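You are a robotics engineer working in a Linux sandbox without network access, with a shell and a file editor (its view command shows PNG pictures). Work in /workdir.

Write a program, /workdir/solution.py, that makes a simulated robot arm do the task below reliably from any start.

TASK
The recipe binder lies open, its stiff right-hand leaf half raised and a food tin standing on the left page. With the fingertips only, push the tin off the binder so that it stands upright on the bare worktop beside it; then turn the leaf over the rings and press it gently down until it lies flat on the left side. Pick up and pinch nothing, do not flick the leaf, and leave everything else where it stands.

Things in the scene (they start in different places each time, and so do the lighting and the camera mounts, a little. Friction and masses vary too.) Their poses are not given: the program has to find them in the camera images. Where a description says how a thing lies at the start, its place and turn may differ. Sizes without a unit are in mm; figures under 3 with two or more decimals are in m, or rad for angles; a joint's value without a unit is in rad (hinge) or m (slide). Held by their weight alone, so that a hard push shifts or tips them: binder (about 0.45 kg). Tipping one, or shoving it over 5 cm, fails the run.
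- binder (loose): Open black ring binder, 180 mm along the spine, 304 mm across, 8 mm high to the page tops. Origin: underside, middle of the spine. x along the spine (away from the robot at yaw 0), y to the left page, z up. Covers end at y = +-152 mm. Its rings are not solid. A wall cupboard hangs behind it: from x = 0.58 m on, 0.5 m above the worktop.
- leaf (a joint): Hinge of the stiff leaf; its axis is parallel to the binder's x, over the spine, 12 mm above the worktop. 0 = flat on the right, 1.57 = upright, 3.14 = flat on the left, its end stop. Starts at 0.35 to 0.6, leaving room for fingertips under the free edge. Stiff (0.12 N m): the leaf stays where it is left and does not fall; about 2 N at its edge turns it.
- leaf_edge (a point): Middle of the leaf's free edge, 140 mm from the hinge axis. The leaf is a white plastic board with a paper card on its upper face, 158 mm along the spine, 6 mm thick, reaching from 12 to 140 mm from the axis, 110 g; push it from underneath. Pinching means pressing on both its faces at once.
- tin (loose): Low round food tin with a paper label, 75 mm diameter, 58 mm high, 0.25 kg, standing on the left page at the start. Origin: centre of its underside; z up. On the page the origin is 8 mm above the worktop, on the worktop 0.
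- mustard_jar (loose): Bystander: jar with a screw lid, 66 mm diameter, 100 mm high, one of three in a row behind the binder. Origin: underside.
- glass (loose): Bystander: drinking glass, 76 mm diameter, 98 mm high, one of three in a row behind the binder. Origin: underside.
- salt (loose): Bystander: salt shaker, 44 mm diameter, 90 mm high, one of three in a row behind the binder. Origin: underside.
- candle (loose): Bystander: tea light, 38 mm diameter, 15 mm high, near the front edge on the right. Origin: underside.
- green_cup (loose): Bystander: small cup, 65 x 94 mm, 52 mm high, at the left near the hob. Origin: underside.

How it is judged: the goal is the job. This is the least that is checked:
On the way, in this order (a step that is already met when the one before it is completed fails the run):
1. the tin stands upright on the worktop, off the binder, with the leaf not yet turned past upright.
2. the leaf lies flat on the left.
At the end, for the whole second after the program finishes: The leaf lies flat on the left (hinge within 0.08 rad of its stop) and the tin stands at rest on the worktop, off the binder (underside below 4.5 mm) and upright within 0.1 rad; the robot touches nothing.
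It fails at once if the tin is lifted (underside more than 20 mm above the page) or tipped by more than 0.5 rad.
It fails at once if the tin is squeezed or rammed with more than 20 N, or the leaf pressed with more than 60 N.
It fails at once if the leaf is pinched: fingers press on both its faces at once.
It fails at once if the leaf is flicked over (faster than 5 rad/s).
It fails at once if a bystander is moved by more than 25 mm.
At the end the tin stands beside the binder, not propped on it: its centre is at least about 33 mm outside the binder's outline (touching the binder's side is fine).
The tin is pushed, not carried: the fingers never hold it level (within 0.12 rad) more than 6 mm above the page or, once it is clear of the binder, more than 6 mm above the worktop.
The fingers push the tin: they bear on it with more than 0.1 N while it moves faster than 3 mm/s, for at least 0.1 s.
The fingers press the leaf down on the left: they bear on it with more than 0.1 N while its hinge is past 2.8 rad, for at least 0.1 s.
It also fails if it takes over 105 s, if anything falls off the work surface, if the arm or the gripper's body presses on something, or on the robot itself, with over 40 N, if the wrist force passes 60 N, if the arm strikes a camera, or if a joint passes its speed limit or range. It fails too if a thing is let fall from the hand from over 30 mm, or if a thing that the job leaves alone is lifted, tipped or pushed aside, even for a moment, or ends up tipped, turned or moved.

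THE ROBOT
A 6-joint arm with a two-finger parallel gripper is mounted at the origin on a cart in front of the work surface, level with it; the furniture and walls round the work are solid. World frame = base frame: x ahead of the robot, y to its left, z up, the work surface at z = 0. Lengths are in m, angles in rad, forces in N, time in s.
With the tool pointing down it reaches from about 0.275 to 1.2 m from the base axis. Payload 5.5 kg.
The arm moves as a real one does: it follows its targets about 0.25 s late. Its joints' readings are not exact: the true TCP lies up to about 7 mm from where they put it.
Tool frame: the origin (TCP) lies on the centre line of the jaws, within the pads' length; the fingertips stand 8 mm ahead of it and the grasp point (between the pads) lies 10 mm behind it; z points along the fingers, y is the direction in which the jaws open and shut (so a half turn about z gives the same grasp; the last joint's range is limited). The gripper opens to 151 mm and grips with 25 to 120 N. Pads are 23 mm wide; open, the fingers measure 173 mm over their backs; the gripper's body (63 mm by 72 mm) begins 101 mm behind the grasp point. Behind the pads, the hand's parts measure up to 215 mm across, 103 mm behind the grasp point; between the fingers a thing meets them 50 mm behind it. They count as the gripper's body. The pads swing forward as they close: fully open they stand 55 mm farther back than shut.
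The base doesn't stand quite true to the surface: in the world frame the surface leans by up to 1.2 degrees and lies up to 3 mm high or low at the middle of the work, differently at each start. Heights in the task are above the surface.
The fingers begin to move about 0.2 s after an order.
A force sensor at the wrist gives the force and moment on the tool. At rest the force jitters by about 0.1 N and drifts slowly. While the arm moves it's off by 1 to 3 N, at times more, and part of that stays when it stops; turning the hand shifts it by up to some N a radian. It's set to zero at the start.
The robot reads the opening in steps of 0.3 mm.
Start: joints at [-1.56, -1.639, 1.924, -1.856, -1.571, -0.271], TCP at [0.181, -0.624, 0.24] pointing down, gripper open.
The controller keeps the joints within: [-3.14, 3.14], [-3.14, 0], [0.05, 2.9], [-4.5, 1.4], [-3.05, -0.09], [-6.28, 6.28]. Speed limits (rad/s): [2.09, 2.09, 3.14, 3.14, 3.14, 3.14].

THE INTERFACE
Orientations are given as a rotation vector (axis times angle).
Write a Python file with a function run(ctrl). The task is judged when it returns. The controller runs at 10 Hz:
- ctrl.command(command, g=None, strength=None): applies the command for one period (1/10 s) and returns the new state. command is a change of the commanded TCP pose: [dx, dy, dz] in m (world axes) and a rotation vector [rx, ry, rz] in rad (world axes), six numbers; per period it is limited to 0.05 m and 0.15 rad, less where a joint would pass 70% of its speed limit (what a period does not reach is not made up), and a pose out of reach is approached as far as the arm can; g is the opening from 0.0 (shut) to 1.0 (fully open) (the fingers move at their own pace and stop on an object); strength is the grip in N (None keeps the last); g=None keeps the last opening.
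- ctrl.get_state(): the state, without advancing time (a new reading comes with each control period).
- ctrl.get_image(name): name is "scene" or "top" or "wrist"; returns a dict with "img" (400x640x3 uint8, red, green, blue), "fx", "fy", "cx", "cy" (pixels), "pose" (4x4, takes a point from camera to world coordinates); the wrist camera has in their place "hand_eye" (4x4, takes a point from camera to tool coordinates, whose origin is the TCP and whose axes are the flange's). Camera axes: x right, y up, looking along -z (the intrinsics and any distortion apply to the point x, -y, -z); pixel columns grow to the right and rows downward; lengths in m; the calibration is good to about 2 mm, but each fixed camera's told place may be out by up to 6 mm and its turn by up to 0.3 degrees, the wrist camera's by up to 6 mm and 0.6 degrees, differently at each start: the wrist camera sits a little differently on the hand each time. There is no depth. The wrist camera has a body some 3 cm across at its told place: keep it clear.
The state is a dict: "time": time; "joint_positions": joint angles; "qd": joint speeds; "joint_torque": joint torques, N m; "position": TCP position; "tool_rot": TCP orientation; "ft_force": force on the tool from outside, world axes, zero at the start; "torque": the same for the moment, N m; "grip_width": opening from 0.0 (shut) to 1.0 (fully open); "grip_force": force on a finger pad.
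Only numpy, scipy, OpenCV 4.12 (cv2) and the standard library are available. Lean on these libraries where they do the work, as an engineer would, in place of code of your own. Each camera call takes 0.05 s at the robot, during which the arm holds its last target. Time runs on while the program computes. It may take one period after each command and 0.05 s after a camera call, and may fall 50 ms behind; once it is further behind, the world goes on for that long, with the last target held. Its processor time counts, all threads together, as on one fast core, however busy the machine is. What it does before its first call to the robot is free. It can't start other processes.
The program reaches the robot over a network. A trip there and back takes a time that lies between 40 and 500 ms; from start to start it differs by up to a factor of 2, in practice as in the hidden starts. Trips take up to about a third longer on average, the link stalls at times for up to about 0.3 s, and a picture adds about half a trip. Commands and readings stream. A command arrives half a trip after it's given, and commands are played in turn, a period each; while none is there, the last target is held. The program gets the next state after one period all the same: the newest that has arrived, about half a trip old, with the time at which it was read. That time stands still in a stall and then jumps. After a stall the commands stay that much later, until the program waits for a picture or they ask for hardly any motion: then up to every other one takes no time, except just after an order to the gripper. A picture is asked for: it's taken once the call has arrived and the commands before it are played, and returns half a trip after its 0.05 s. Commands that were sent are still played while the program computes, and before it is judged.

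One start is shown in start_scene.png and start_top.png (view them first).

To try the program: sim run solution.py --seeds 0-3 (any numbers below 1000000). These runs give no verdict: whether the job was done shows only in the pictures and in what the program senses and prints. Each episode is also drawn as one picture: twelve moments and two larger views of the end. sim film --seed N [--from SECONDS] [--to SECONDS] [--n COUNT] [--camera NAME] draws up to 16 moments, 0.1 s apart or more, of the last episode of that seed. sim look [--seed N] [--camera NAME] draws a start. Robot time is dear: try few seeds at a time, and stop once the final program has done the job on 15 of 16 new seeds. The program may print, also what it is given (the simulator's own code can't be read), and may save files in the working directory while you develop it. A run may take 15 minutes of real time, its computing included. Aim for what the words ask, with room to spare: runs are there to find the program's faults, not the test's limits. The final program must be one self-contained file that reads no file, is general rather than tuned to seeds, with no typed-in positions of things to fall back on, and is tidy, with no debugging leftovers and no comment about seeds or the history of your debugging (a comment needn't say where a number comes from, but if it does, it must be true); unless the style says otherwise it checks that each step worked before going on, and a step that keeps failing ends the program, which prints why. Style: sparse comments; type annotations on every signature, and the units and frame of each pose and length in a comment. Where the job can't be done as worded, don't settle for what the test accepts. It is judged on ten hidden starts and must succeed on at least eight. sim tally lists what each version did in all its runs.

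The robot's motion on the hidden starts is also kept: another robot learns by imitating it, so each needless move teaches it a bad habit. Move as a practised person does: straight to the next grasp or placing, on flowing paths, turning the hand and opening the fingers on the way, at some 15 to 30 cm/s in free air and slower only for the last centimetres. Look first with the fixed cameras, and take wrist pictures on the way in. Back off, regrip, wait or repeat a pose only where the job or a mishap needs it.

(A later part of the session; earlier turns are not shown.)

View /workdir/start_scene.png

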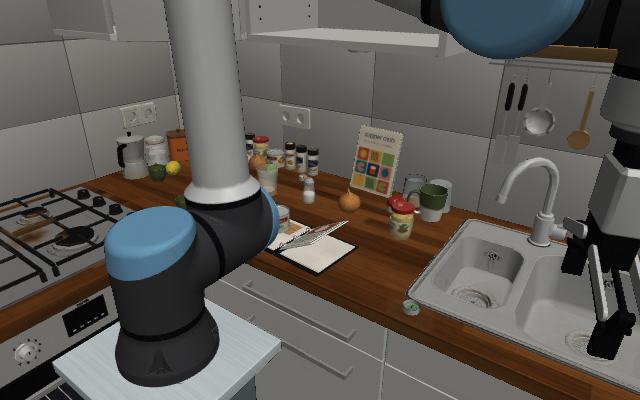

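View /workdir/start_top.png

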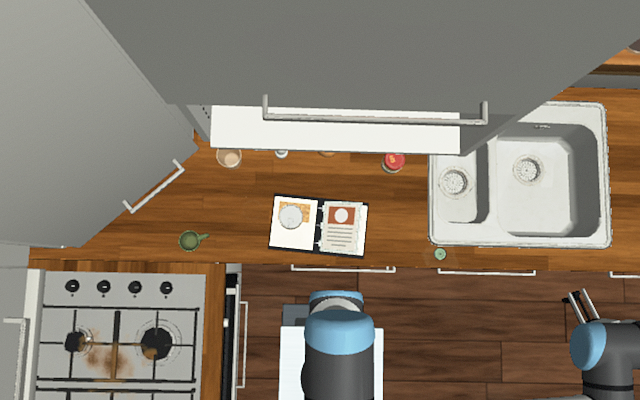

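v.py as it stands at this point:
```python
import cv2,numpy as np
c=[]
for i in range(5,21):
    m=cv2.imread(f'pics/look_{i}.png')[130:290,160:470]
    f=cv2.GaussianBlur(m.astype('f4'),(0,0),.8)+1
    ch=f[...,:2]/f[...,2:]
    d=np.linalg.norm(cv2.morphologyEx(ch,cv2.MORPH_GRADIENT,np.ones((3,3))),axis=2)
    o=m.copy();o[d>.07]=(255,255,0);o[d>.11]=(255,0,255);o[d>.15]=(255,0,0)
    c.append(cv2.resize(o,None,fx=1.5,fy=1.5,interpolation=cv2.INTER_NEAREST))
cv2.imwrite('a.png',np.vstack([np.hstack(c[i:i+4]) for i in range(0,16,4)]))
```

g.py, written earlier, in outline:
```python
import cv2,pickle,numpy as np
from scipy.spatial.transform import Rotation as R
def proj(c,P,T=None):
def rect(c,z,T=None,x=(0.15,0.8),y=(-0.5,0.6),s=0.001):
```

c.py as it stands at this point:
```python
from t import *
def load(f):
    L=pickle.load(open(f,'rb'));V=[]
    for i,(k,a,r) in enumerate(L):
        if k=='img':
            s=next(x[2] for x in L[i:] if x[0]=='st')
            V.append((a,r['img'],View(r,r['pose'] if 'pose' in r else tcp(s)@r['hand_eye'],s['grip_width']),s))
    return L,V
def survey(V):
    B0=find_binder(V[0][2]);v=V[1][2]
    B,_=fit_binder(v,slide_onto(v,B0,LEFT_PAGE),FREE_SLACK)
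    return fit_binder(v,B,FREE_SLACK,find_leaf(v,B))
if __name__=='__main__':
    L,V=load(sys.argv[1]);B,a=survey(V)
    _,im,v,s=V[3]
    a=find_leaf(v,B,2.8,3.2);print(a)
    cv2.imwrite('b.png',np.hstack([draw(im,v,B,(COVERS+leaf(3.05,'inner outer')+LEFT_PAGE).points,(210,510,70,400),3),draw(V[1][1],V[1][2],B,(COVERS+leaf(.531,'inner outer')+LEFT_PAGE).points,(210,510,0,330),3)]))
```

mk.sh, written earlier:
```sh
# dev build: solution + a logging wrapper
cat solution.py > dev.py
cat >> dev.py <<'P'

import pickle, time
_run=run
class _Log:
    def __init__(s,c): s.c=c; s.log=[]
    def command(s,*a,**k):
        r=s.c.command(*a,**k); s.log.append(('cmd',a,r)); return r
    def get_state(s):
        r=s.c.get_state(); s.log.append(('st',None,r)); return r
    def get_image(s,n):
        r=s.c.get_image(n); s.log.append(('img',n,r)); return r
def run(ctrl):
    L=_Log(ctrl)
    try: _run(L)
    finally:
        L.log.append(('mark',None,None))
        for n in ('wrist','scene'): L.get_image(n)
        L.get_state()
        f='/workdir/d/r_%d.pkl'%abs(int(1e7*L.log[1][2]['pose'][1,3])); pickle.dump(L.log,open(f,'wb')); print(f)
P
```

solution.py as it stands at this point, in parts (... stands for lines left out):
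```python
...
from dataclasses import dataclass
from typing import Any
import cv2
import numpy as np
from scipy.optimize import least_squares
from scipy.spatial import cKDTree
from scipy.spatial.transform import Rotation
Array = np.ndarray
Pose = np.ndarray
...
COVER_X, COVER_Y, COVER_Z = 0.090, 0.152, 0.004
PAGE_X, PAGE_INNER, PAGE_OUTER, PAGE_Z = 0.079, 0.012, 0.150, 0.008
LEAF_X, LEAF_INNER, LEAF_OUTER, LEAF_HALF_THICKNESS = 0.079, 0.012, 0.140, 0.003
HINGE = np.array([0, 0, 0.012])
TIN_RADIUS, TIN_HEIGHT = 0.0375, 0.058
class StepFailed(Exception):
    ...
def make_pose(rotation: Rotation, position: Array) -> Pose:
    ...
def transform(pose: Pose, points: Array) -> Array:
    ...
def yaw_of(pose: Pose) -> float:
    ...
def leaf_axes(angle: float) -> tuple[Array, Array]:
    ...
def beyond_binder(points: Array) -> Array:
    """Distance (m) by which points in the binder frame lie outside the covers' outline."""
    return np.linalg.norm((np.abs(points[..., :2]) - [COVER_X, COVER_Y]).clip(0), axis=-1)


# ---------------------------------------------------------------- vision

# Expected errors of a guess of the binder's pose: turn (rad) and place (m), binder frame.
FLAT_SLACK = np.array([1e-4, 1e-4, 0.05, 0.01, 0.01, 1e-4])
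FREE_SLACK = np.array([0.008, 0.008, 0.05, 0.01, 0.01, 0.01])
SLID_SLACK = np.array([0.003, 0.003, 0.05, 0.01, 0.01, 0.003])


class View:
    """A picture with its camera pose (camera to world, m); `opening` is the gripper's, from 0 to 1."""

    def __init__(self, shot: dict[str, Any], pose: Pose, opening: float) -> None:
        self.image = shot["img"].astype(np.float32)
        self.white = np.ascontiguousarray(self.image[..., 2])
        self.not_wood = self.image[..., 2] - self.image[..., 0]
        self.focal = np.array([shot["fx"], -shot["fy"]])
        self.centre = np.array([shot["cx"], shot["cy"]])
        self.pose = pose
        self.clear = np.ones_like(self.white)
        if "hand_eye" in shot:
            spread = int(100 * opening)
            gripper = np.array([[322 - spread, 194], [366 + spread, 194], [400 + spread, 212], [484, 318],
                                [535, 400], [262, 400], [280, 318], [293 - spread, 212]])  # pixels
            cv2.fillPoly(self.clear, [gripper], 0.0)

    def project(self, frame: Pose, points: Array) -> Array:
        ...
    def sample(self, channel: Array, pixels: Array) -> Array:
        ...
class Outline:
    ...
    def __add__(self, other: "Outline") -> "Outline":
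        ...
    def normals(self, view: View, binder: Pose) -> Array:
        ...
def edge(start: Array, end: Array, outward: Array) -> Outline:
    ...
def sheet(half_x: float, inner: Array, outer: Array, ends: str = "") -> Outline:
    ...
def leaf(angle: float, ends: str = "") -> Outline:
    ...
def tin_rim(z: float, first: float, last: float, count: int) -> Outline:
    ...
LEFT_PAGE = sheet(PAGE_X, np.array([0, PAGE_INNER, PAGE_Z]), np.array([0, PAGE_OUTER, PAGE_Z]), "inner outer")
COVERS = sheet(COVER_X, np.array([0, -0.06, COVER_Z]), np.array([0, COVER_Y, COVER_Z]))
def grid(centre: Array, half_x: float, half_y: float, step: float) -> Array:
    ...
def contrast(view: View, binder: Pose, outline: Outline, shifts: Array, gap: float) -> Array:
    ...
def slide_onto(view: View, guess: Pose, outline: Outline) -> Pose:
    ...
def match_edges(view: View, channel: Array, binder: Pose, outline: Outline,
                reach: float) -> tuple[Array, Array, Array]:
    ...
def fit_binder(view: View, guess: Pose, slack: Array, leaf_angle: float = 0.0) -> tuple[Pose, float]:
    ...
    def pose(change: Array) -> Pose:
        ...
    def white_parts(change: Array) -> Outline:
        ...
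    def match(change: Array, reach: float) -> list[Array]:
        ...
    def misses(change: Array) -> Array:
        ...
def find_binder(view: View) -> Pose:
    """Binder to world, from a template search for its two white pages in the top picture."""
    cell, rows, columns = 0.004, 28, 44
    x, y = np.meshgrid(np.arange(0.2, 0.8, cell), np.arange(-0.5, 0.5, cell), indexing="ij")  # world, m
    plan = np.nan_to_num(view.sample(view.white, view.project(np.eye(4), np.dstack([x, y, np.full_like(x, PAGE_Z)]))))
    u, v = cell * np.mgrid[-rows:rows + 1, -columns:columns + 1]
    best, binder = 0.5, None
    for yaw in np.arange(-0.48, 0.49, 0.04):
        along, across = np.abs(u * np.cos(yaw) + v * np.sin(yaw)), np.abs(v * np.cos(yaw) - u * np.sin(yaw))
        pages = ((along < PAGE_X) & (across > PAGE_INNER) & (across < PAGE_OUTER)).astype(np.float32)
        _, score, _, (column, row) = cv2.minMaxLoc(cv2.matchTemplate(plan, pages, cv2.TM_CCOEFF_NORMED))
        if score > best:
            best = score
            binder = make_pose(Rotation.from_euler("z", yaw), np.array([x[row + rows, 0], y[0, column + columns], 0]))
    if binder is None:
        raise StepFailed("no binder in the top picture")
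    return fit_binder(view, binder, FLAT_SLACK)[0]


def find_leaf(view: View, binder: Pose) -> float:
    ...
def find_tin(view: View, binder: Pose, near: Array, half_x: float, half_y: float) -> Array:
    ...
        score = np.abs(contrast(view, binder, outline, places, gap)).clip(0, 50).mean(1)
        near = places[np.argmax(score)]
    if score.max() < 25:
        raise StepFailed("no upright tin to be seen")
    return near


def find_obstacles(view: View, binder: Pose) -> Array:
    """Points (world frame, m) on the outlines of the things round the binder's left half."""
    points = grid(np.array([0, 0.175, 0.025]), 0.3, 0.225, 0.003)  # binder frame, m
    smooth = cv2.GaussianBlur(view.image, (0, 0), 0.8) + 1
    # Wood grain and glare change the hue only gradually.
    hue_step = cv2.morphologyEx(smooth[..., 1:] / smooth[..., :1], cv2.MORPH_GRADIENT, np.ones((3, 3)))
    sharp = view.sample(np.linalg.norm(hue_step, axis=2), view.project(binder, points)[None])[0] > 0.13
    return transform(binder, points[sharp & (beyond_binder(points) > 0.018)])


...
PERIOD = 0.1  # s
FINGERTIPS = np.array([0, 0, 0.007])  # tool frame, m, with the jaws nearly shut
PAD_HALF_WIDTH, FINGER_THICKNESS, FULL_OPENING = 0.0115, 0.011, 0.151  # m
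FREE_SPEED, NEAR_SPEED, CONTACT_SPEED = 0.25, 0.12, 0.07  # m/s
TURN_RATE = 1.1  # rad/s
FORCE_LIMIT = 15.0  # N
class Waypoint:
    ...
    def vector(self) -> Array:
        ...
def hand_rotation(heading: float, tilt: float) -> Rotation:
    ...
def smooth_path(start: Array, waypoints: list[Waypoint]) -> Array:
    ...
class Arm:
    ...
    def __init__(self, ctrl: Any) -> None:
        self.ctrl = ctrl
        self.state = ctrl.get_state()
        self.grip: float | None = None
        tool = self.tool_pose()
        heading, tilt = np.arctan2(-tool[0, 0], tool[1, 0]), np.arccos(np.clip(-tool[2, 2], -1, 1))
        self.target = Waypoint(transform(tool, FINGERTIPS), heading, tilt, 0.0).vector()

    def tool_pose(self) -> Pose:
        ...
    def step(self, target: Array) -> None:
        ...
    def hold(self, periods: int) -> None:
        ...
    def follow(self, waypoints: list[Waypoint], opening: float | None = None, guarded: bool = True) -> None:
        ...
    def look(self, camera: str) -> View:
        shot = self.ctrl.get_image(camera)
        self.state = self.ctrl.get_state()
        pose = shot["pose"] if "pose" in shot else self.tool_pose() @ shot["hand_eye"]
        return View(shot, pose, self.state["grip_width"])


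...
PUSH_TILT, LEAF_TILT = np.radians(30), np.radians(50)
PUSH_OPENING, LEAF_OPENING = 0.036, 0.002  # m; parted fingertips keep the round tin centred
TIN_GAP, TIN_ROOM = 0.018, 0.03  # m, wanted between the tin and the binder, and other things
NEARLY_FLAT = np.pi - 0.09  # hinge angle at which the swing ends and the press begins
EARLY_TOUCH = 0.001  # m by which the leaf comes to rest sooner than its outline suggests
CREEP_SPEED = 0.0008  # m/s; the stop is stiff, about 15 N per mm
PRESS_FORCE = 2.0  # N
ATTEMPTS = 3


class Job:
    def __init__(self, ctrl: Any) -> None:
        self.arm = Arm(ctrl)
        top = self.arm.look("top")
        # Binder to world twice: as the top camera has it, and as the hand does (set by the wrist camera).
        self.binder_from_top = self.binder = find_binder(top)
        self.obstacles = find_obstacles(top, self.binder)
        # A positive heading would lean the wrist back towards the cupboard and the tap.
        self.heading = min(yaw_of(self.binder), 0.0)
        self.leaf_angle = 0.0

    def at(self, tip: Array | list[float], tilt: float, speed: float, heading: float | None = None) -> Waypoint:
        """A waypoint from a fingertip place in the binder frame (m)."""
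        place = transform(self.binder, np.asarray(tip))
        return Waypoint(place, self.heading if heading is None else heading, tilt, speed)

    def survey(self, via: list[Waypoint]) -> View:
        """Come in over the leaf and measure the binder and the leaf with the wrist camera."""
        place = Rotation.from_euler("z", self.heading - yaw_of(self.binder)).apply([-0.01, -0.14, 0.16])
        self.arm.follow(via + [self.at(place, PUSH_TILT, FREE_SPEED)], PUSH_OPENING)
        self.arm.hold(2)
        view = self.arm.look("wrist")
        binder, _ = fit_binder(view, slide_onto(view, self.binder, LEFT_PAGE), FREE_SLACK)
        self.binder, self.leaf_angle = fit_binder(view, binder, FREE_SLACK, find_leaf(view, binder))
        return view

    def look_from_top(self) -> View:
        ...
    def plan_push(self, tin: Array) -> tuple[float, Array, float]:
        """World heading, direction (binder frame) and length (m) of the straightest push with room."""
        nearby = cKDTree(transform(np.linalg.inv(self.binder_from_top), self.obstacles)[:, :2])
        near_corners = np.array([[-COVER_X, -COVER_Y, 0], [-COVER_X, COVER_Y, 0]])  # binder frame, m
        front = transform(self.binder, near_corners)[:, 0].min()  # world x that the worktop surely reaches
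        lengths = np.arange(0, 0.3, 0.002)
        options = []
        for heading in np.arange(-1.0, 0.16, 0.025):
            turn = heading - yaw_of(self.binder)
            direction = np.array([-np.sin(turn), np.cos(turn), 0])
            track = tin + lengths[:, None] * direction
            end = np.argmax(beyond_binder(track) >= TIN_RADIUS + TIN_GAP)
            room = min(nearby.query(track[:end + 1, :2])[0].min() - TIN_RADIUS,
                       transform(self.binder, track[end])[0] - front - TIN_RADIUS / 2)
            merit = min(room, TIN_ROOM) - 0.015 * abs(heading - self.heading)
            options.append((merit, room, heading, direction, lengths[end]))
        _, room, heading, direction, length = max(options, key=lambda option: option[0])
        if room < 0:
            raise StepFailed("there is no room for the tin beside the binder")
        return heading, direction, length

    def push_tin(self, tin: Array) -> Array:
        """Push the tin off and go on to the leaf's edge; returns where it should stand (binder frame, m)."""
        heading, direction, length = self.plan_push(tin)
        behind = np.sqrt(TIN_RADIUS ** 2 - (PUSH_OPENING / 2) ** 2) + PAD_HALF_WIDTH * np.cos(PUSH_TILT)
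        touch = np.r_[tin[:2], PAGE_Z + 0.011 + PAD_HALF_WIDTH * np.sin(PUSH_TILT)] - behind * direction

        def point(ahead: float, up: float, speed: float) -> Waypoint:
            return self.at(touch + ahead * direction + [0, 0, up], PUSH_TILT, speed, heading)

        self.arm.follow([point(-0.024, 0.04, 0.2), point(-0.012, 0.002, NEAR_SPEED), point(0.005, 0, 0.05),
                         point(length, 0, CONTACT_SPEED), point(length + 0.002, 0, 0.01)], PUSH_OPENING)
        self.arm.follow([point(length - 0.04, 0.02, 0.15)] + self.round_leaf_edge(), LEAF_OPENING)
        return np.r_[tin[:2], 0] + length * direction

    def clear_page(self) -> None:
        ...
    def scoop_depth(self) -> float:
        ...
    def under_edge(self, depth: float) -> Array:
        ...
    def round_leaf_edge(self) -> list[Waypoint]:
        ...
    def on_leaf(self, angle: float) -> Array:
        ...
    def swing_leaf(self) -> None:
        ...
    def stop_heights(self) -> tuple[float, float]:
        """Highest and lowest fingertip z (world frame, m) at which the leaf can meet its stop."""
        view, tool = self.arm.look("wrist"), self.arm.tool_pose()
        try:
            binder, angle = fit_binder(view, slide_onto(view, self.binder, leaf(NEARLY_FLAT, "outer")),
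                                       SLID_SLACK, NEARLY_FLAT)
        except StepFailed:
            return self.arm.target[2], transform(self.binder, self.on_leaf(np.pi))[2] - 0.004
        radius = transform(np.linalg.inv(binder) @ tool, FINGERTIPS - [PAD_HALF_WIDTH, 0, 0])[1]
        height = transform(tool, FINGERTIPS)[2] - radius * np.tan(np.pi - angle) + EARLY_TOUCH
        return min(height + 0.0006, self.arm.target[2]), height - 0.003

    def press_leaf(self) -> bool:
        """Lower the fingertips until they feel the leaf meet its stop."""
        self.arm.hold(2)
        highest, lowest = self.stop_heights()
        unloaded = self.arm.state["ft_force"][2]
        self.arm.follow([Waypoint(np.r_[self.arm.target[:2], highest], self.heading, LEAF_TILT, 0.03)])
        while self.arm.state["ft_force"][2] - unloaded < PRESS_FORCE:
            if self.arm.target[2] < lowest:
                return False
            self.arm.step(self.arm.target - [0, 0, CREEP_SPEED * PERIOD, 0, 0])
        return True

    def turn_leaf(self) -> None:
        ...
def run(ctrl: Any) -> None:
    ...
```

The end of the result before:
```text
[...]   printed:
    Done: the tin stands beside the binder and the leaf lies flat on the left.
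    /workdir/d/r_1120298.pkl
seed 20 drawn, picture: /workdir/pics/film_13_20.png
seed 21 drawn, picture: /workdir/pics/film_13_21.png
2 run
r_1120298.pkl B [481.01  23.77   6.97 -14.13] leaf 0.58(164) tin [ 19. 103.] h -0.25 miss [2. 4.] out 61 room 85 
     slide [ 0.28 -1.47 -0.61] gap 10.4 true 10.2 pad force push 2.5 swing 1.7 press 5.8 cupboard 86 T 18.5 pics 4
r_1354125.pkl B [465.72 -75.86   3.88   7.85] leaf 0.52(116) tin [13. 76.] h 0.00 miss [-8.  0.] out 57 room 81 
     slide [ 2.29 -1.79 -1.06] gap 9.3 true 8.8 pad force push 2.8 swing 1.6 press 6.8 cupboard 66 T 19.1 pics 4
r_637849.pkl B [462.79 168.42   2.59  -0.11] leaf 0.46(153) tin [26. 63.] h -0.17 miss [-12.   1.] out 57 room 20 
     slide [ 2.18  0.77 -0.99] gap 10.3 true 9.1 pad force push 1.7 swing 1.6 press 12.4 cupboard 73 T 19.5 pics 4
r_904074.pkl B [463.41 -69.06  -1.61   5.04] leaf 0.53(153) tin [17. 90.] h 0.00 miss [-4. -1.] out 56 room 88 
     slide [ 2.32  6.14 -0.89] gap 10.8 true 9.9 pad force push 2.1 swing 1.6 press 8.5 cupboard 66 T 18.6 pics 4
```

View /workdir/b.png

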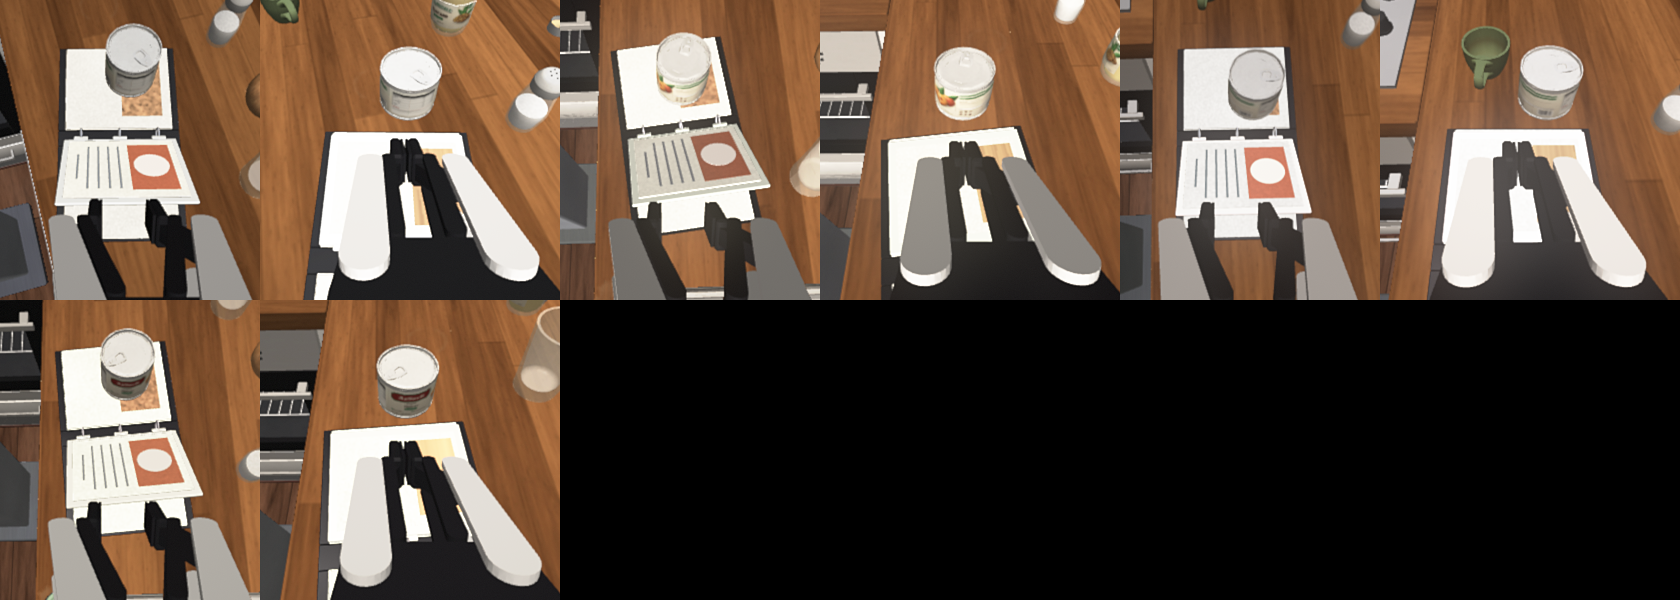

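```bash
cd /workdir; cat > tap.py <<'E'
import pickle,numpy as np
c=pickle.load(open('d/p_0.pkl','rb'))['scene'];T=c['pose']
def ray(u,v): return T[:3,:3]@[(u-c['cx'])/c['fx'],-(v-c['cy'])/c['fy'],-1]
d=ray(556,238);b=T[:3,3]-d*T[2,3]/d[2];print('base',b)
for uv in ((517,194),(545,150),(525,165)):
    d=ray(*uv);print(T[:3,3]+d*(b[1]-T[1,3])/d[1])
E
python3 tap.py; for s in $(seq 30 77); do sim look --seed $s --camera top >/dev/null; done; cat > v.py <<'E'
import cv2,numpy as np
c=[]
for s in range(30,78):
    m=cv2.imread(f'pics/look_{s-9}.png')[135:285,165:445].copy();cv2.putText(m,str(s),(2,14),0,.5,(0,255,0),2);c.append(m)
cv2.imwrite('a.png',np.vstack([np.hstack(c[i:i+6]) for i in range(0,48,6)]))
E
python3 v.py
```

View /workdir/a.png

```text
base [ 0.85710283 -0.52146512  0.        ]
[ 0.03237116 -0.52146512  0.48616165]
[ 0.13759208 -0.52146512  0.48864106]
[ 0.03839392 -0.52146512  0.50863174]
```

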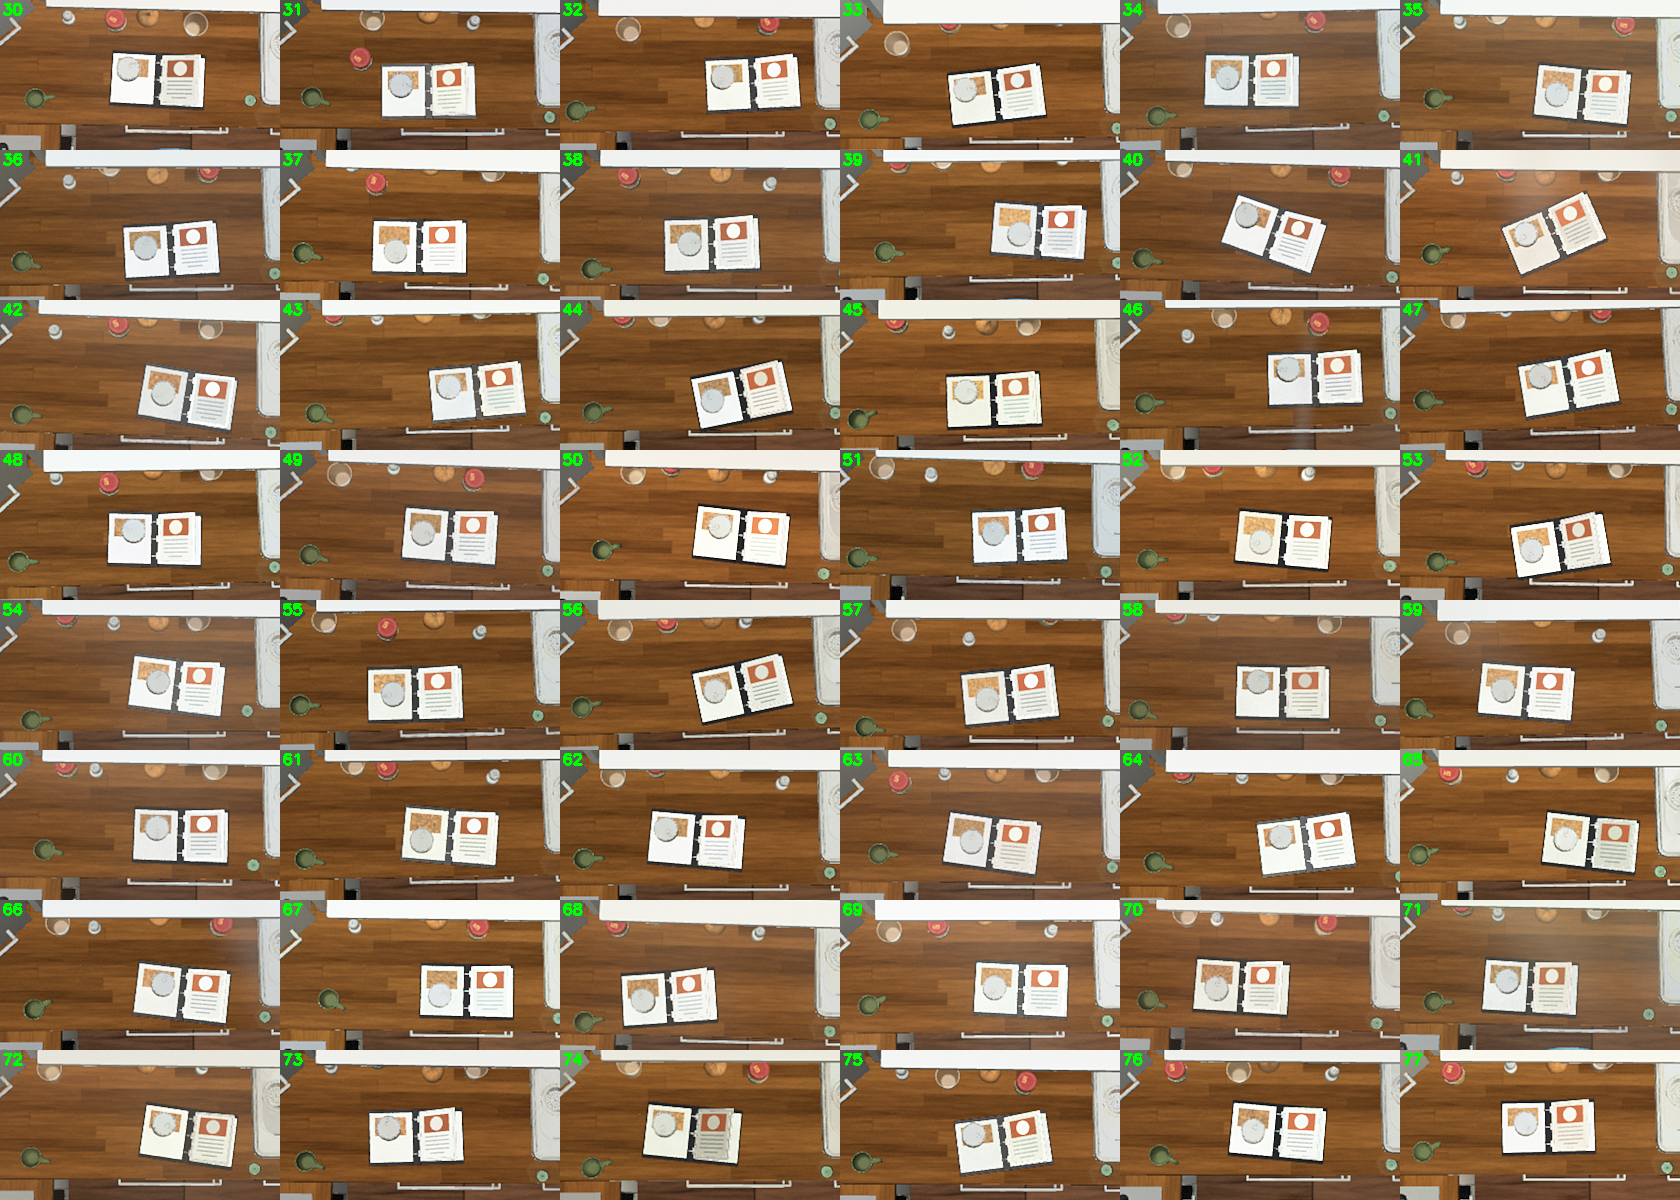

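```bash
cd /workdir; sim film --seed 3 --from 1.6 --to 3.1 --n 4 --camera wrist | tee f.txt; cp $(awk '{print $2}' f.txt) a.png; python3 - <<'E'
import pickle,numpy as np
c=pickle.load(open('d/p_0.pkl','rb'))['scene'];T=c['pose']
def ray(u,v): return T[:3,:3]@[(u-c['cx'])/c['fx'],-(v-c['cy'])/c['fy'],-1]
for uv in ((517,194),(545,150)):
    d=ray(*uv)
    for x in (.6,.65,.7,.75,.8): print(uv,(T[:3,3]+d*(x-T[0,3])/d[0]).round(3))
E
```

View /workdir/a.png

```text
picture: /workdir/pics/part_4_3.png
(517, 194) [ 0.6   -0.439  0.22 ]
(517, 194) [ 0.65  -0.432  0.196]
(517, 194) [ 0.7   -0.425  0.173]
(517, 194) [ 0.75  -0.418  0.15 ]
(517, 194) [ 0.8   -0.41   0.126]
(545, 150) [ 0.6   -0.471  0.327]
(545, 150) [ 0.65  -0.465  0.31 ]
(545, 150) [ 0.7   -0.46   0.292]
(545, 150) [ 0.75  -0.454  0.275]
(545, 150) [ 0.8   -0.449  0.257]
```

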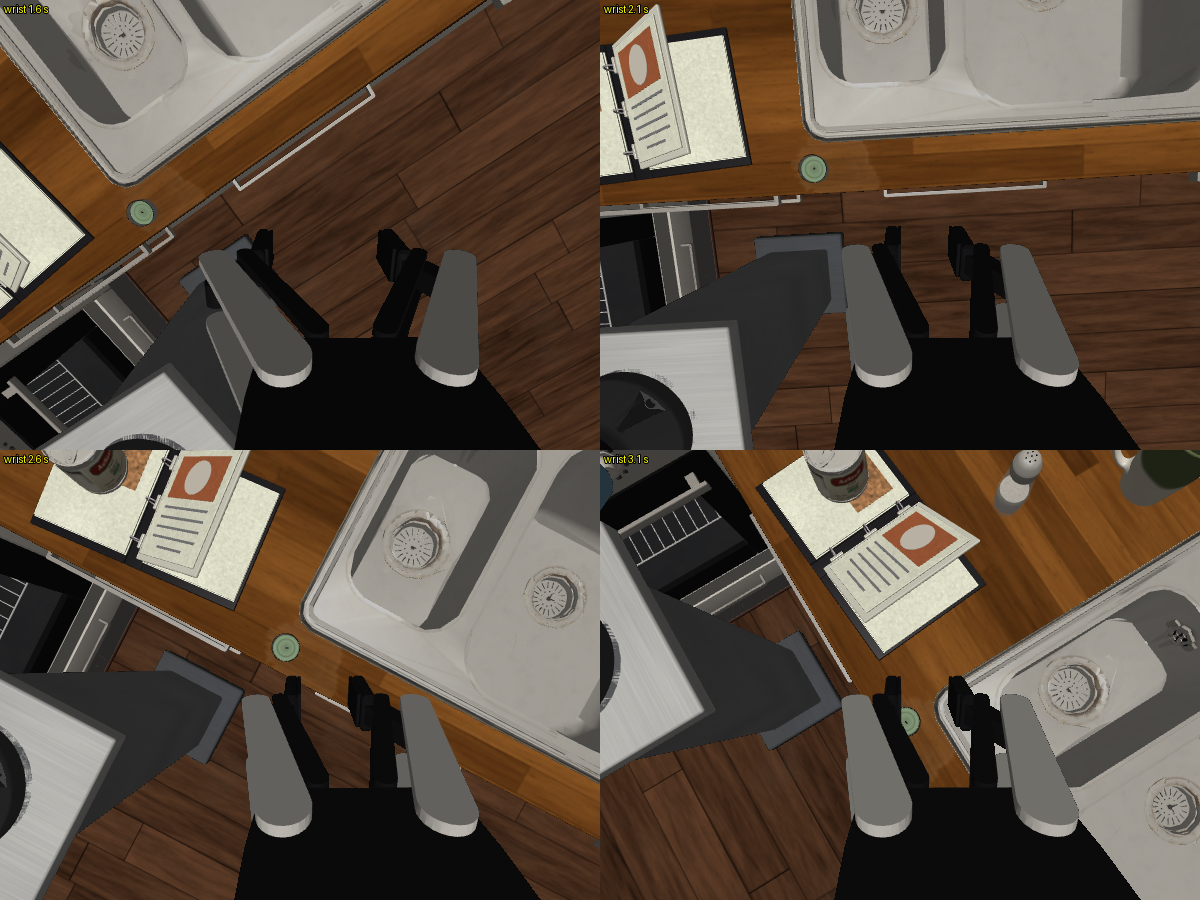

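```bash
cd /workdir; python3 - <<'E'
s=open('solution.py').read()
def rep(a,b):
    global s
    assert a in s,a
    s=s.replace(a,b)
rep("np.arange(-0.48, 0.49, 0.04)","np.arange(-0.6, 0.61, 0.04)")
rep('''        # A positive heading would lean the wrist back towards the cupboard and the tap.
        self.heading = min(yaw_of(self.binder), 0.0)
''','''        right_end = transform(self.binder, np.array([0, -COVER_Y, 0]))
        self.heading = min(yaw_of(self.binder), safe_heading(right_end[0], LEAF_TILT))  # for the leaf
''')
rep('''class Job:
''','''def safe_heading(tip_x: float, tilt: float) -> float:
    """The largest heading that leans the wrist no nearer the cupboard than it may be; `tip_x`: world, m."""
    return float(np.arcsin(np.clip((WRIST_MAX_X - tip_x) / (HAND_LENGTH * np.sin(tilt)), 0, 1)))


class Job:
''')
rep('''ATTEMPTS = 3
''','''HAND_LENGTH = 0.40  # m, from the fingertips to the wrist
WRIST_MAX_X, SURVEY_MAX_X = 0.56, 0.46  # world, m; the wrist passes under the cupboard, but not when surveying
ATTEMPTS = 3
''')
rep('''        place = Rotation.from_euler("z", self.heading - yaw_of(self.binder)).apply([-0.01, -0.14, 0.16])
        self.arm.follow(via + [self.at(place, PUSH_TILT, FREE_SPEED)], PUSH_OPENING)
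        self.arm.hold(2)
''','''        heading = min(yaw_of(self.binder), 0.0)
        ahead = Rotation.from_euler("z", heading).apply([0, 1, 0])
        place = self.binder[:3, 3] - 0.14 * ahead + [0, 0, 0.16]  # world, m
        place[0] = min(place[0], SURVEY_MAX_X)
        lead_in = (via[-1].tip if via else self.arm.target[:3]) - place
        lead_in *= 0.03 / np.linalg.norm(lead_in)
        self.arm.follow(via + [Waypoint(place + lead_in, heading, PUSH_TILT, FREE_SPEED),
                               Waypoint(place, heading, PUSH_TILT, 0.1)], PUSH_OPENING)
        self.arm.hold(2)
''')
rep('''        for heading in np.arange(-1.0, 0.16, 0.025):
''','''        largest = min(safe_heading(transform(self.binder, tin)[0] + 0.03, PUSH_TILT), 0.4)
        preferred = min(yaw_of(self.binder), 0.0)
        for heading in np.arange(largest, -1.1, -0.025):
''')
rep("abs(heading - self.heading)","abs(heading - preferred)")
rep('''        self.arm.hold(2)
        highest''','''        self.arm.hold(3)
        highest''')
rep("height + 0.0006","height + 0.0008")
open('solution.py','w').write(s)
E
cat > clr.py <<'E'
from solution import *
import solution as S,itertools,pickle
from g import fk
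s=pickle.load(open('d/p_0.pkl','rb'))['s']
X=np.eye(4);X[:3,:3]=[[0,1,0],[-1,0,0],[0,0,1]];X[2,3]=.274
def ik(T,q):
    for _ in range(4):
        o=fk(q,True);E=o[-1]@X;fr=[np.diag([-1.,-1,1,1])]+o[:-1]
        J=np.array([np.r_[np.cross(f[:3,2],E[:3,3]-f[:3,3]),f[:3,2]] for f in fr]).T
        q=q+np.linalg.solve(J,np.r_[T[:3,3]-E[:3,3],Rotation.from_matrix(T[:3,:3]@E[:3,:3].T).as_rotvec()])
    return q
class C:
    def __init__(c): c.P=s['position'].copy();c.R=Rotation.from_rotvec(s['tool_rot']);c.q=s['joint_positions'];c.o=[];c.ph=0
    def get_state(c): return dict(s,position=c.P,tool_rot=c.R.as_rotvec())
    def get_image(c,n): raise StepFailed
    def command(c,d,g=None):
        c.P=c.P+d[:3];c.R=Rotation.from_rotvec(d[3:])*c.R;q=ik(make_pose(c.R,c.P),c.q);v=np.max(abs(q-c.q)*10/[2.09,2.09,3.14,3.14,3.14,3.14]);c.q=q;T=fk(q,True)
        cl=min(np.hypot(max(.58-p[0],0),max(.5-p[2],0))-.05 for p in (T[3][:3,3],T[4][:3,3],T[4][:3,3]-.015*T[5][:3,2],T[3][:3,3]-.015*T[4][:3,2],T[5][:3,3]))
        c.o.append([c.ph,cl,T[4][0,3],v,np.linalg.norm(d[3:]),*q]);return c.get_state()
for bx,by,yaw,force in [(.53,-.1,0,None),(.53,.17,0,None),(.53,-.1,.25,None),(.53,0,-.3,None),(.50,-.1,.45,None),(.5,.17,.45,None),(.47,0,.45,None),(.43,.17,0,-1.05),(.43,-.1,-.4,None),(.45,0,0,.4)]:
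    c=C();j=Job.__new__(Job);j.arm=Arm(c);j.binder=j.binder_from_top=make_pose(Rotation.from_euler('z',yaw),[bx,by,0]);j.obstacles=np.array([[2.,2,0]]);j.leaf_angle=.6
    j.heading=min(yaw,safe_heading(transform(j.binder,np.array([0,-.152,0]))[0],LEAF_TILT))
    try: j.survey([])
    except StepFailed: pass
    if force: j.plan_push=lambda t:(force,np.array([-np.sin(force),np.cos(force),0]),.14)
    c.ph=1;j.push_tin(np.array([.04 if not force else -.02,.08,.008]));c.ph=2;j.swing_leaf();o=np.array(c.o)
    print(bx,by,yaw,'head %.2f'%j.heading,'clear',[int(o[o[:,0]==k,1].min()*1e3) for k in range(3)],'w3x %.2f speed %.2f rot %.2f'%tuple(o[:,2:5].max(0)),'q3 max %.2f q5 %.2f %.2f'%(o[:,7].max(),o[:,9].min(),o[:,9].max()))
E
python3 clr.py
```

```text
0.53 -0.1 0 head 0.00 clear [70, 15, 52] w3x 0.57 speed 0.34 rot 0.11 q3 max 2.28 q5 -1.57 -1.01
0.53 0.17 0 head 0.00 clear [70, 15, 66] w3x 0.57 speed 0.33 rot 0.11 q3 max 2.42 q5 -1.57 -0.78
0.53 -0.1 0.25 head 0.00 clear [70, 22, 41] w3x 0.57 speed 0.34 rot 0.11 q3 max 2.32 q5 -1.57 -1.03
0.53 0 -0.3 head -0.30 clear [128, 56, 130] w3x 0.56 speed 0.33 rot 0.11 q3 max 2.45 q5 -1.57 -0.80
0.5 -0.1 0.45 head 0.00 clear [70, 26, 43] w3x 0.56 speed 0.34 rot 0.11 q3 max 2.40 q5 -1.57 -1.09
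0.5 0.17 0.45 head 0.00 clear [70, 52, 68] w3x 0.56 speed 0.33 rot 0.11 q3 max 2.53 q5 -1.57 -0.82
0.47 0 0.45 head 0.08 clear [70, 35, 51] w3x 0.56 speed 0.34 rot 0.11 q3 max 2.48 q5 -1.57 -1.06
0.43 0.17 0 head 0.00 clear [100, 102, 133] w3x 0.43 speed 0.95 rot 0.11 q3 max 2.89 q5 -1.57 -0.82
0.43 -0.1 -0.4 head -0.40 clear [226, 123, 236] w3x 0.46 speed 0.37 rot 0.11 q3 max 2.51 q5 -1.57 -0.93
0.45 0 0 head 0.00 clear [80, 34, 117] w3x 0.53 speed 0.34 rot 0.11 q3 max 2.45 q5 -1.57 -0.99
```

```bash
cd /workdir; python3 - <<'E'
s=open('solution.py').read()
def rep(a,b):
    global s
    assert a in s,a
    s=s.replace(a,b)
rep('''        behind = np.sqrt(TIN_RADIUS ** 2 - (PUSH_OPENING / 2) ** 2) + PAD_HALF_WIDTH * np.cos(PUSH_TILT)
        touch = np.r_[tin[:2], PAGE_Z + 0.011 + PAD_HALF_WIDTH * np.sin(PUSH_TILT)]''','''        # Pushing away from the robot, a more upright hand keeps the wrist clear of the base.
        tilt = float(np.interp(heading, [-0.8, -0.3], [PUSH_TILT / 2, PUSH_TILT]))
        behind = np.sqrt(TIN_RADIUS ** 2 - (PUSH_OPENING / 2) ** 2) + PAD_HALF_WIDTH * np.cos(tilt)
        touch = np.r_[tin[:2], PAGE_Z + 0.011 + PAD_HALF_WIDTH * np.sin(tilt)]''')
rep("[0, 0, up], PUSH_TILT, speed","[0, 0, up], tilt, speed")
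open('solution.py','w').write(s)
E
sed -i 's/(.43,.17,0,-1.05)/(.43,.17,0,-1.05),(.43,.15,0,-.6),(.43,.12,0,-.4)/' clr.py; python3 clr.py | tail -5; sh mk.sh; mv d/r_* old; for s in 68 31 40-41; do sim run dev.py --seeds $s; done;  python3 -W ignore an.py $(ls -tr d/r_*)
```

View /workdir/b.png

```text
0.43 0.17 0 head 0.00 clear [100, 102, 133] w3x 0.43 speed 0.83 rot 0.11 q3 max 2.71 q5 -1.57 -0.82
0.43 0.15 0 head 0.00 clear [100, 101, 133] w3x 0.43 speed 0.68 rot 0.11 q3 max 2.73 q5 -1.57 -0.85
0.43 0.12 0 head 0.00 clear [100, 101, 133] w3x 0.43 speed 0.53 rot 0.11 q3 max 2.71 q5 -1.57 -0.88
0.43 -0.1 -0.4 head -0.40 clear [226, 112, 236] w3x 0.46 speed 0.37 rot 0.11 q3 max 2.51 q5 -1.57 -0.93
0.45 0 0 head 0.00 clear [80, 34, 117] w3x 0.53 speed 0.34 rot 0.11 q3 max 2.45 q5 -1.57 -0.99
seed 68: ran (22.43 s, 0.18 s of it while the program computed)
  peaks (forces smoothed over 0.04 s; joint_speed as a share of its limit): {'wrist_N': 6.78, 'joint_speed': 0.37}
  printed:
    Done: the tin stands beside the binder and the leaf lies flat on the left.
    /workdir/d/r_957666.pkl
seed 68 drawn, picture: /workdir/pics/film_14_68.png
1 run
seed 31: ran (24.24 s, 0.47 s of it while the program computed)
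  peaks (forces smoothed over 0.04 s; joint_speed as a share of its limit): {'wrist_N': 7.48, 'joint_speed': 0.33}
  printed:
    Done: the tin stands beside the binder and the leaf lies flat on the left.
    /workdir/d/r_1044044.pkl
seed 31 drawn, picture: /workdir/pics/film_15_31.png
1 run
seed 40: ran (21.31 s, 0.17 s of it while the program computed)
  peaks (forces smoothed over 0.04 s; joint_speed as a share of its limit): {'wrist_N': 6.82, 'joint_speed': 0.35}
  printed:
    Done: the tin stands beside the binder and the leaf lies flat on the left.
    /workdir/d/r_986203.pkl
seed 41: ran (23.65 s, 0.32 s of it while the program computed)
  peaks (forces smoothed over 0.04 s; joint_speed as a share of its limit): {'wrist_N': 8.05, 'joint_speed': 0.33}
  printed:
    Done: the tin stands beside the binder and the leaf lies flat on the left.
    /workdir/d/r_1324467.pkl
seed 40 drawn, picture: /workdir/pics/film_17_40.png
seed 41 drawn, picture: /workdir/pics/film_17_41.png
2 run
r_957666.pkl B [464.52 169.09   3.73   5.41] leaf 0.50(159) tin [-6. 83.] h -0.18 miss [-0. -1.] out 55 room 31 
     slide [ 0.07  0.03 -0.09] gap 10.0 true 10.2 pad force push 3.6 swing 1.6 press 6.7 cupboard 65 T 20.2 pics 4
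r_1044044.pkl B [468.79  45.76   2.2    0.41] leaf 0.59(164) tin [15. 92.] h 0.24 miss [10.  2.] out 58 room 25 
     slide [-2.97  0.42 -0.16] gap 8.5 true 8.9 pad force push 1.3 swing 1.6 press 7.7 cupboard 21 T 21.5 pics 4
r_1324467.pkl B [514.08  33.35   7.79  23.15] leaf 0.43(82) tin [30. 88.] h -0.01 miss [4. 1.] out 58 room 66 
     slide [-2.81  0.52 -0.34] gap 11.0 true 10.8 pad force push 1.8 swing 1.6 press 7.7 cupboard 24 T 21.1 pics 4
r_986203.pkl B [491.61  53.93  -2.12 -17.6 ] leaf 0.51(184) tin [ 22. 102.] h -0.30 miss [-7. -1.] out 56 room 76 
     slide [ 2.67 22.55 -0.53] gap 1.9 true 1.8 pad force push 1.3 swing 1.7 press 6.3 cupboard 86 T 19.1 pics 4
```

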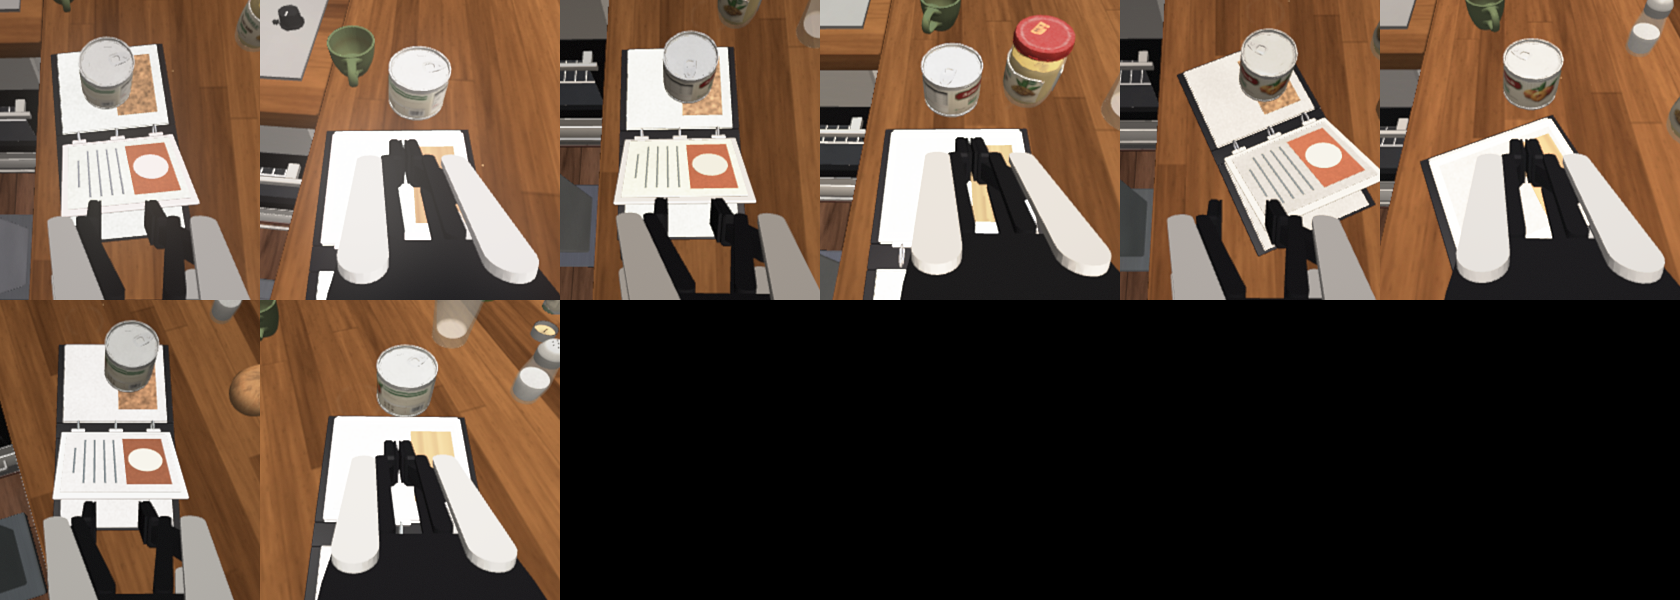

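```bash
cd /workdir; cat > lk.py <<'E'
from c import *
import glob
def plane(r,xp):
    v=View({k:r[k] for k in r if k!='hand_eye'},r['hand_eye'],0)
    z,y=np.meshgrid(np.arange(.02,-.18,-.00025),np.arange(-.11,.11,.00025),indexing='ij')
    return cv2.remap(r['img'],v.project(np.eye(4),np.dstack([np.full_like(y,xp),y,z])).astype('f4'),None,cv2.INTER_CUBIC)
L=pickle.load(open('old/r_904074.pkl','rb'));W=[r for k,a,r in L if k=='img' and a=='wrist']
p=[pickle.load(open(f'd/p_{i}.pkl','rb'))['wrist'] for i in (0,)]
o=[plane(r,.021).copy() for r in (W[0],W[1],p[0])]
for m in o:
    m[::40,::4]=(0,255,0);m[::4,::40]=(0,255,0)
cv2.imwrite('a.png',np.hstack([o[0][:,200:680],o[1][:,200:680],o[2]])[:,:,::-1])
E
python3 lk.py
```

View /workdir/a.png

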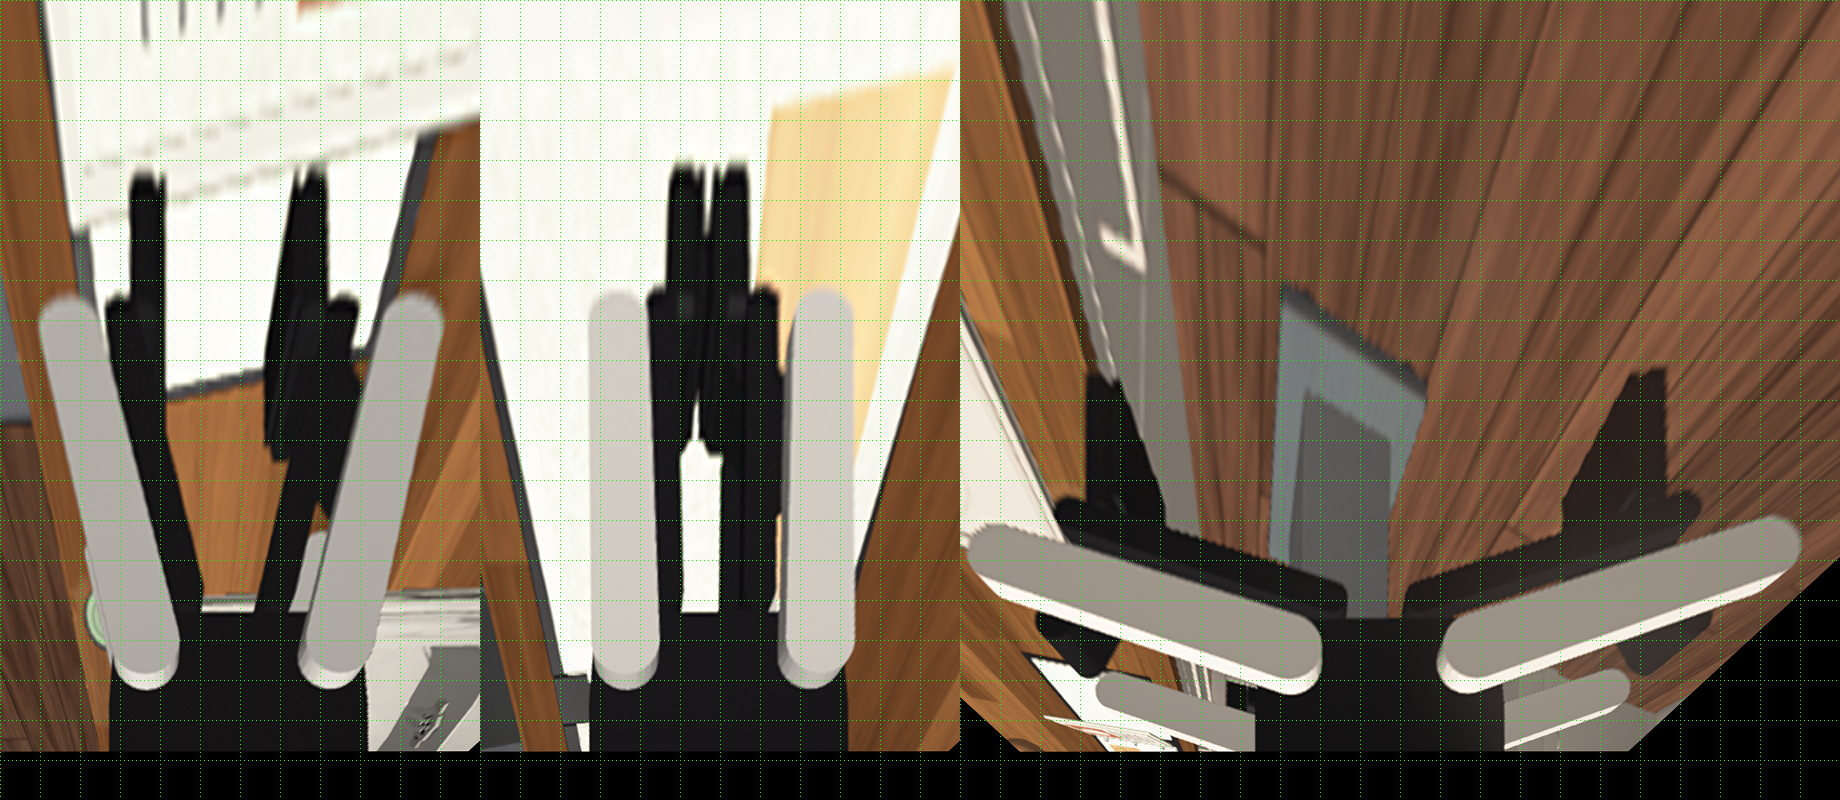

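```bash
cd /workdir; python3 - <<'E'
s=open('solution.py').read()
def rep(a,b):
    global s
    assert a in s,a
    s=s.replace(a,b)
rep('''    """A picture with its camera pose (camera to world, m); `opening` is the gripper's, from 0 to 1."""

    def __init__(self, shot: dict[str, Any], pose: Pose, opening: float) -> None:''','''    """A picture with its camera pose (camera to world, m); given its opening (0 to 1), the gripper is masked."""

    def __init__(self, shot: dict[str, Any], pose: Pose, opening: float | None = None) -> None:''')
rep('''        if "hand_eye" in shot:
''','''        if opening is not None:
''')
rep('''def find_obstacles''','''def measure_hand_eye(shot: dict[str, Any]) -> Pose:
    """Wrist camera to tool, shifted so that the finger links' round ends appear where they are."""
    turn = np.linspace(-1.2, 1.2, 20)
    out = np.c_[np.zeros_like(turn), np.sin(turn), -np.cos(turn)]
    left, right = (Outline(LINK_PIVOT * [1, side, 1] + LINK_RADIUS * out, np.cross([1, 0, 0], out), out)
                   for side in (1, -1))
    view, shift = View(shot, shot["hand_eye"]), np.zeros(3)
    for step, count, gap in ((0.001, 8, 3.0), (0.00025, 5, 1.5)):
        shifts = shift + step * np.mgrid[(slice(-count, count + 1),) * 3].reshape(3, -1).T
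        score = contrast(view, np.eye(4), left + right, shifts, gap).mean(1)
        shift = shifts[np.argmax(score)]
    if score.max() < 20:
        return shot["hand_eye"]
    return make_pose(Rotation.identity(), -shift) @ shot["hand_eye"]


def find_obstacles''')
rep('''

class View:''','''
# The round near ends of the finger links on the camera's side, tool frame, m.
LINK_PIVOT, LINK_RADIUS = np.array([0.017, 0.0245, -0.1400]), 0.0085


class View:''')
rep('''        pose = shot["pose"] if "pose" in shot else self.tool_pose() @ shot["hand_eye"]
        return View(shot, pose, self.state["grip_width"])''','''        if "pose" in shot:
            return View(shot, shot["pose"])
        if self.hand_eye is None:
            self.hand_eye = measure_hand_eye(shot)
        return View(shot, self.tool_pose() @ self.hand_eye, self.state["grip_width"])''')
rep('''        self.grip: float | None = None
''','''        self.grip: float | None = None
        self.hand_eye: Pose | None = None
''')
open('solution.py','w').write(s)
E
cat > he.py <<'E'
from c import *
import glob
fs=sorted(glob.glob('d/r_*'))+sorted(glob.glob('old/r_*'))
D=[]
for f in fs:
    L=pickle.load(open(f,'rb'));W=[r for k,a,r in L if k=='img' and a=='wrist'];D.append((f,L,W))
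def ol(p):
    turn = np.linspace(-1.2, 1.2, 20);out = np.c_[np.zeros_like(turn), np.sin(turn), -np.cos(turn)]
    a,b=(Outline(np.array([.017,sd*p[0],p[1]])+p[2]*out,np.cross([1,0,0],out),out) for sd in (1,-1));return a+b
Vs=[View(W[0],W[0]['hand_eye']) for f,L,W in D]
sh=np.array([W[0]['hand_eye'][:3,3]-measure_hand_eye(W[0])[:3,3] for f,L,W in D]);print(sh*1e3)
x=np.r_[.0245,-.14,.0085,sh.ravel()];T=lambda s:make_pose(Rotation.identity(),s)
for it in range(3):
    M=[match_edges(v,v.white,T(x[3+3*i:6+3*i]),ol(x),2.5) for i,v in enumerate(Vs)]
    F=lambda x:np.concatenate([(np.sum(v.project(T(x[3+3*i:6+3*i]),ol(x).points)*n,1)-t)[fo] for i,(v,(fo,n,t)) in enumerate(zip(Vs,M))]+[x[3:].reshape(-1,3).mean(0)[[0,2]]*1e4])
    x=least_squares(F,x,loss='soft_l1',f_scale=.3,x_scale=.001).x
print(x[:3]*1e3,np.median(abs(F(x))));print(x[3:].reshape(-1,3)*1e3)
E
python3 -W ignore he.py
```

```text
[[ 2.25  4.25  2.  ]
 [ 3.25 -0.25 -1.75]
 [ 0.5  -0.25  0.5 ]
 [-2.   -3.75  7.5 ]
 [ 1.25  0.    1.  ]
 [-3.75  1.75  1.75]
 [-0.25  0.5   0.5 ]
 [ 0.5  -5.   -0.75]
 [-0.25  0.5   0.25]]
[  24.5285 -138.4381    8.6568] 0.23575354013743777
[[ 2.1902  4.2405  0.7891]
 [ 2.8841 -0.1208 -2.8975]
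 [ 0.3624 -0.3404 -0.7467]
 [-2.1145 -3.6694  6.1417]
 [ 0.9516  0.0416 -0.1052]
 [-3.8549  1.8713  0.4938]
 [-0.3657  0.6098 -0.7454]
 [ 0.4023 -5.0545 -2.0208]
 [-0.4555  0.6381 -0.909 ]]
```

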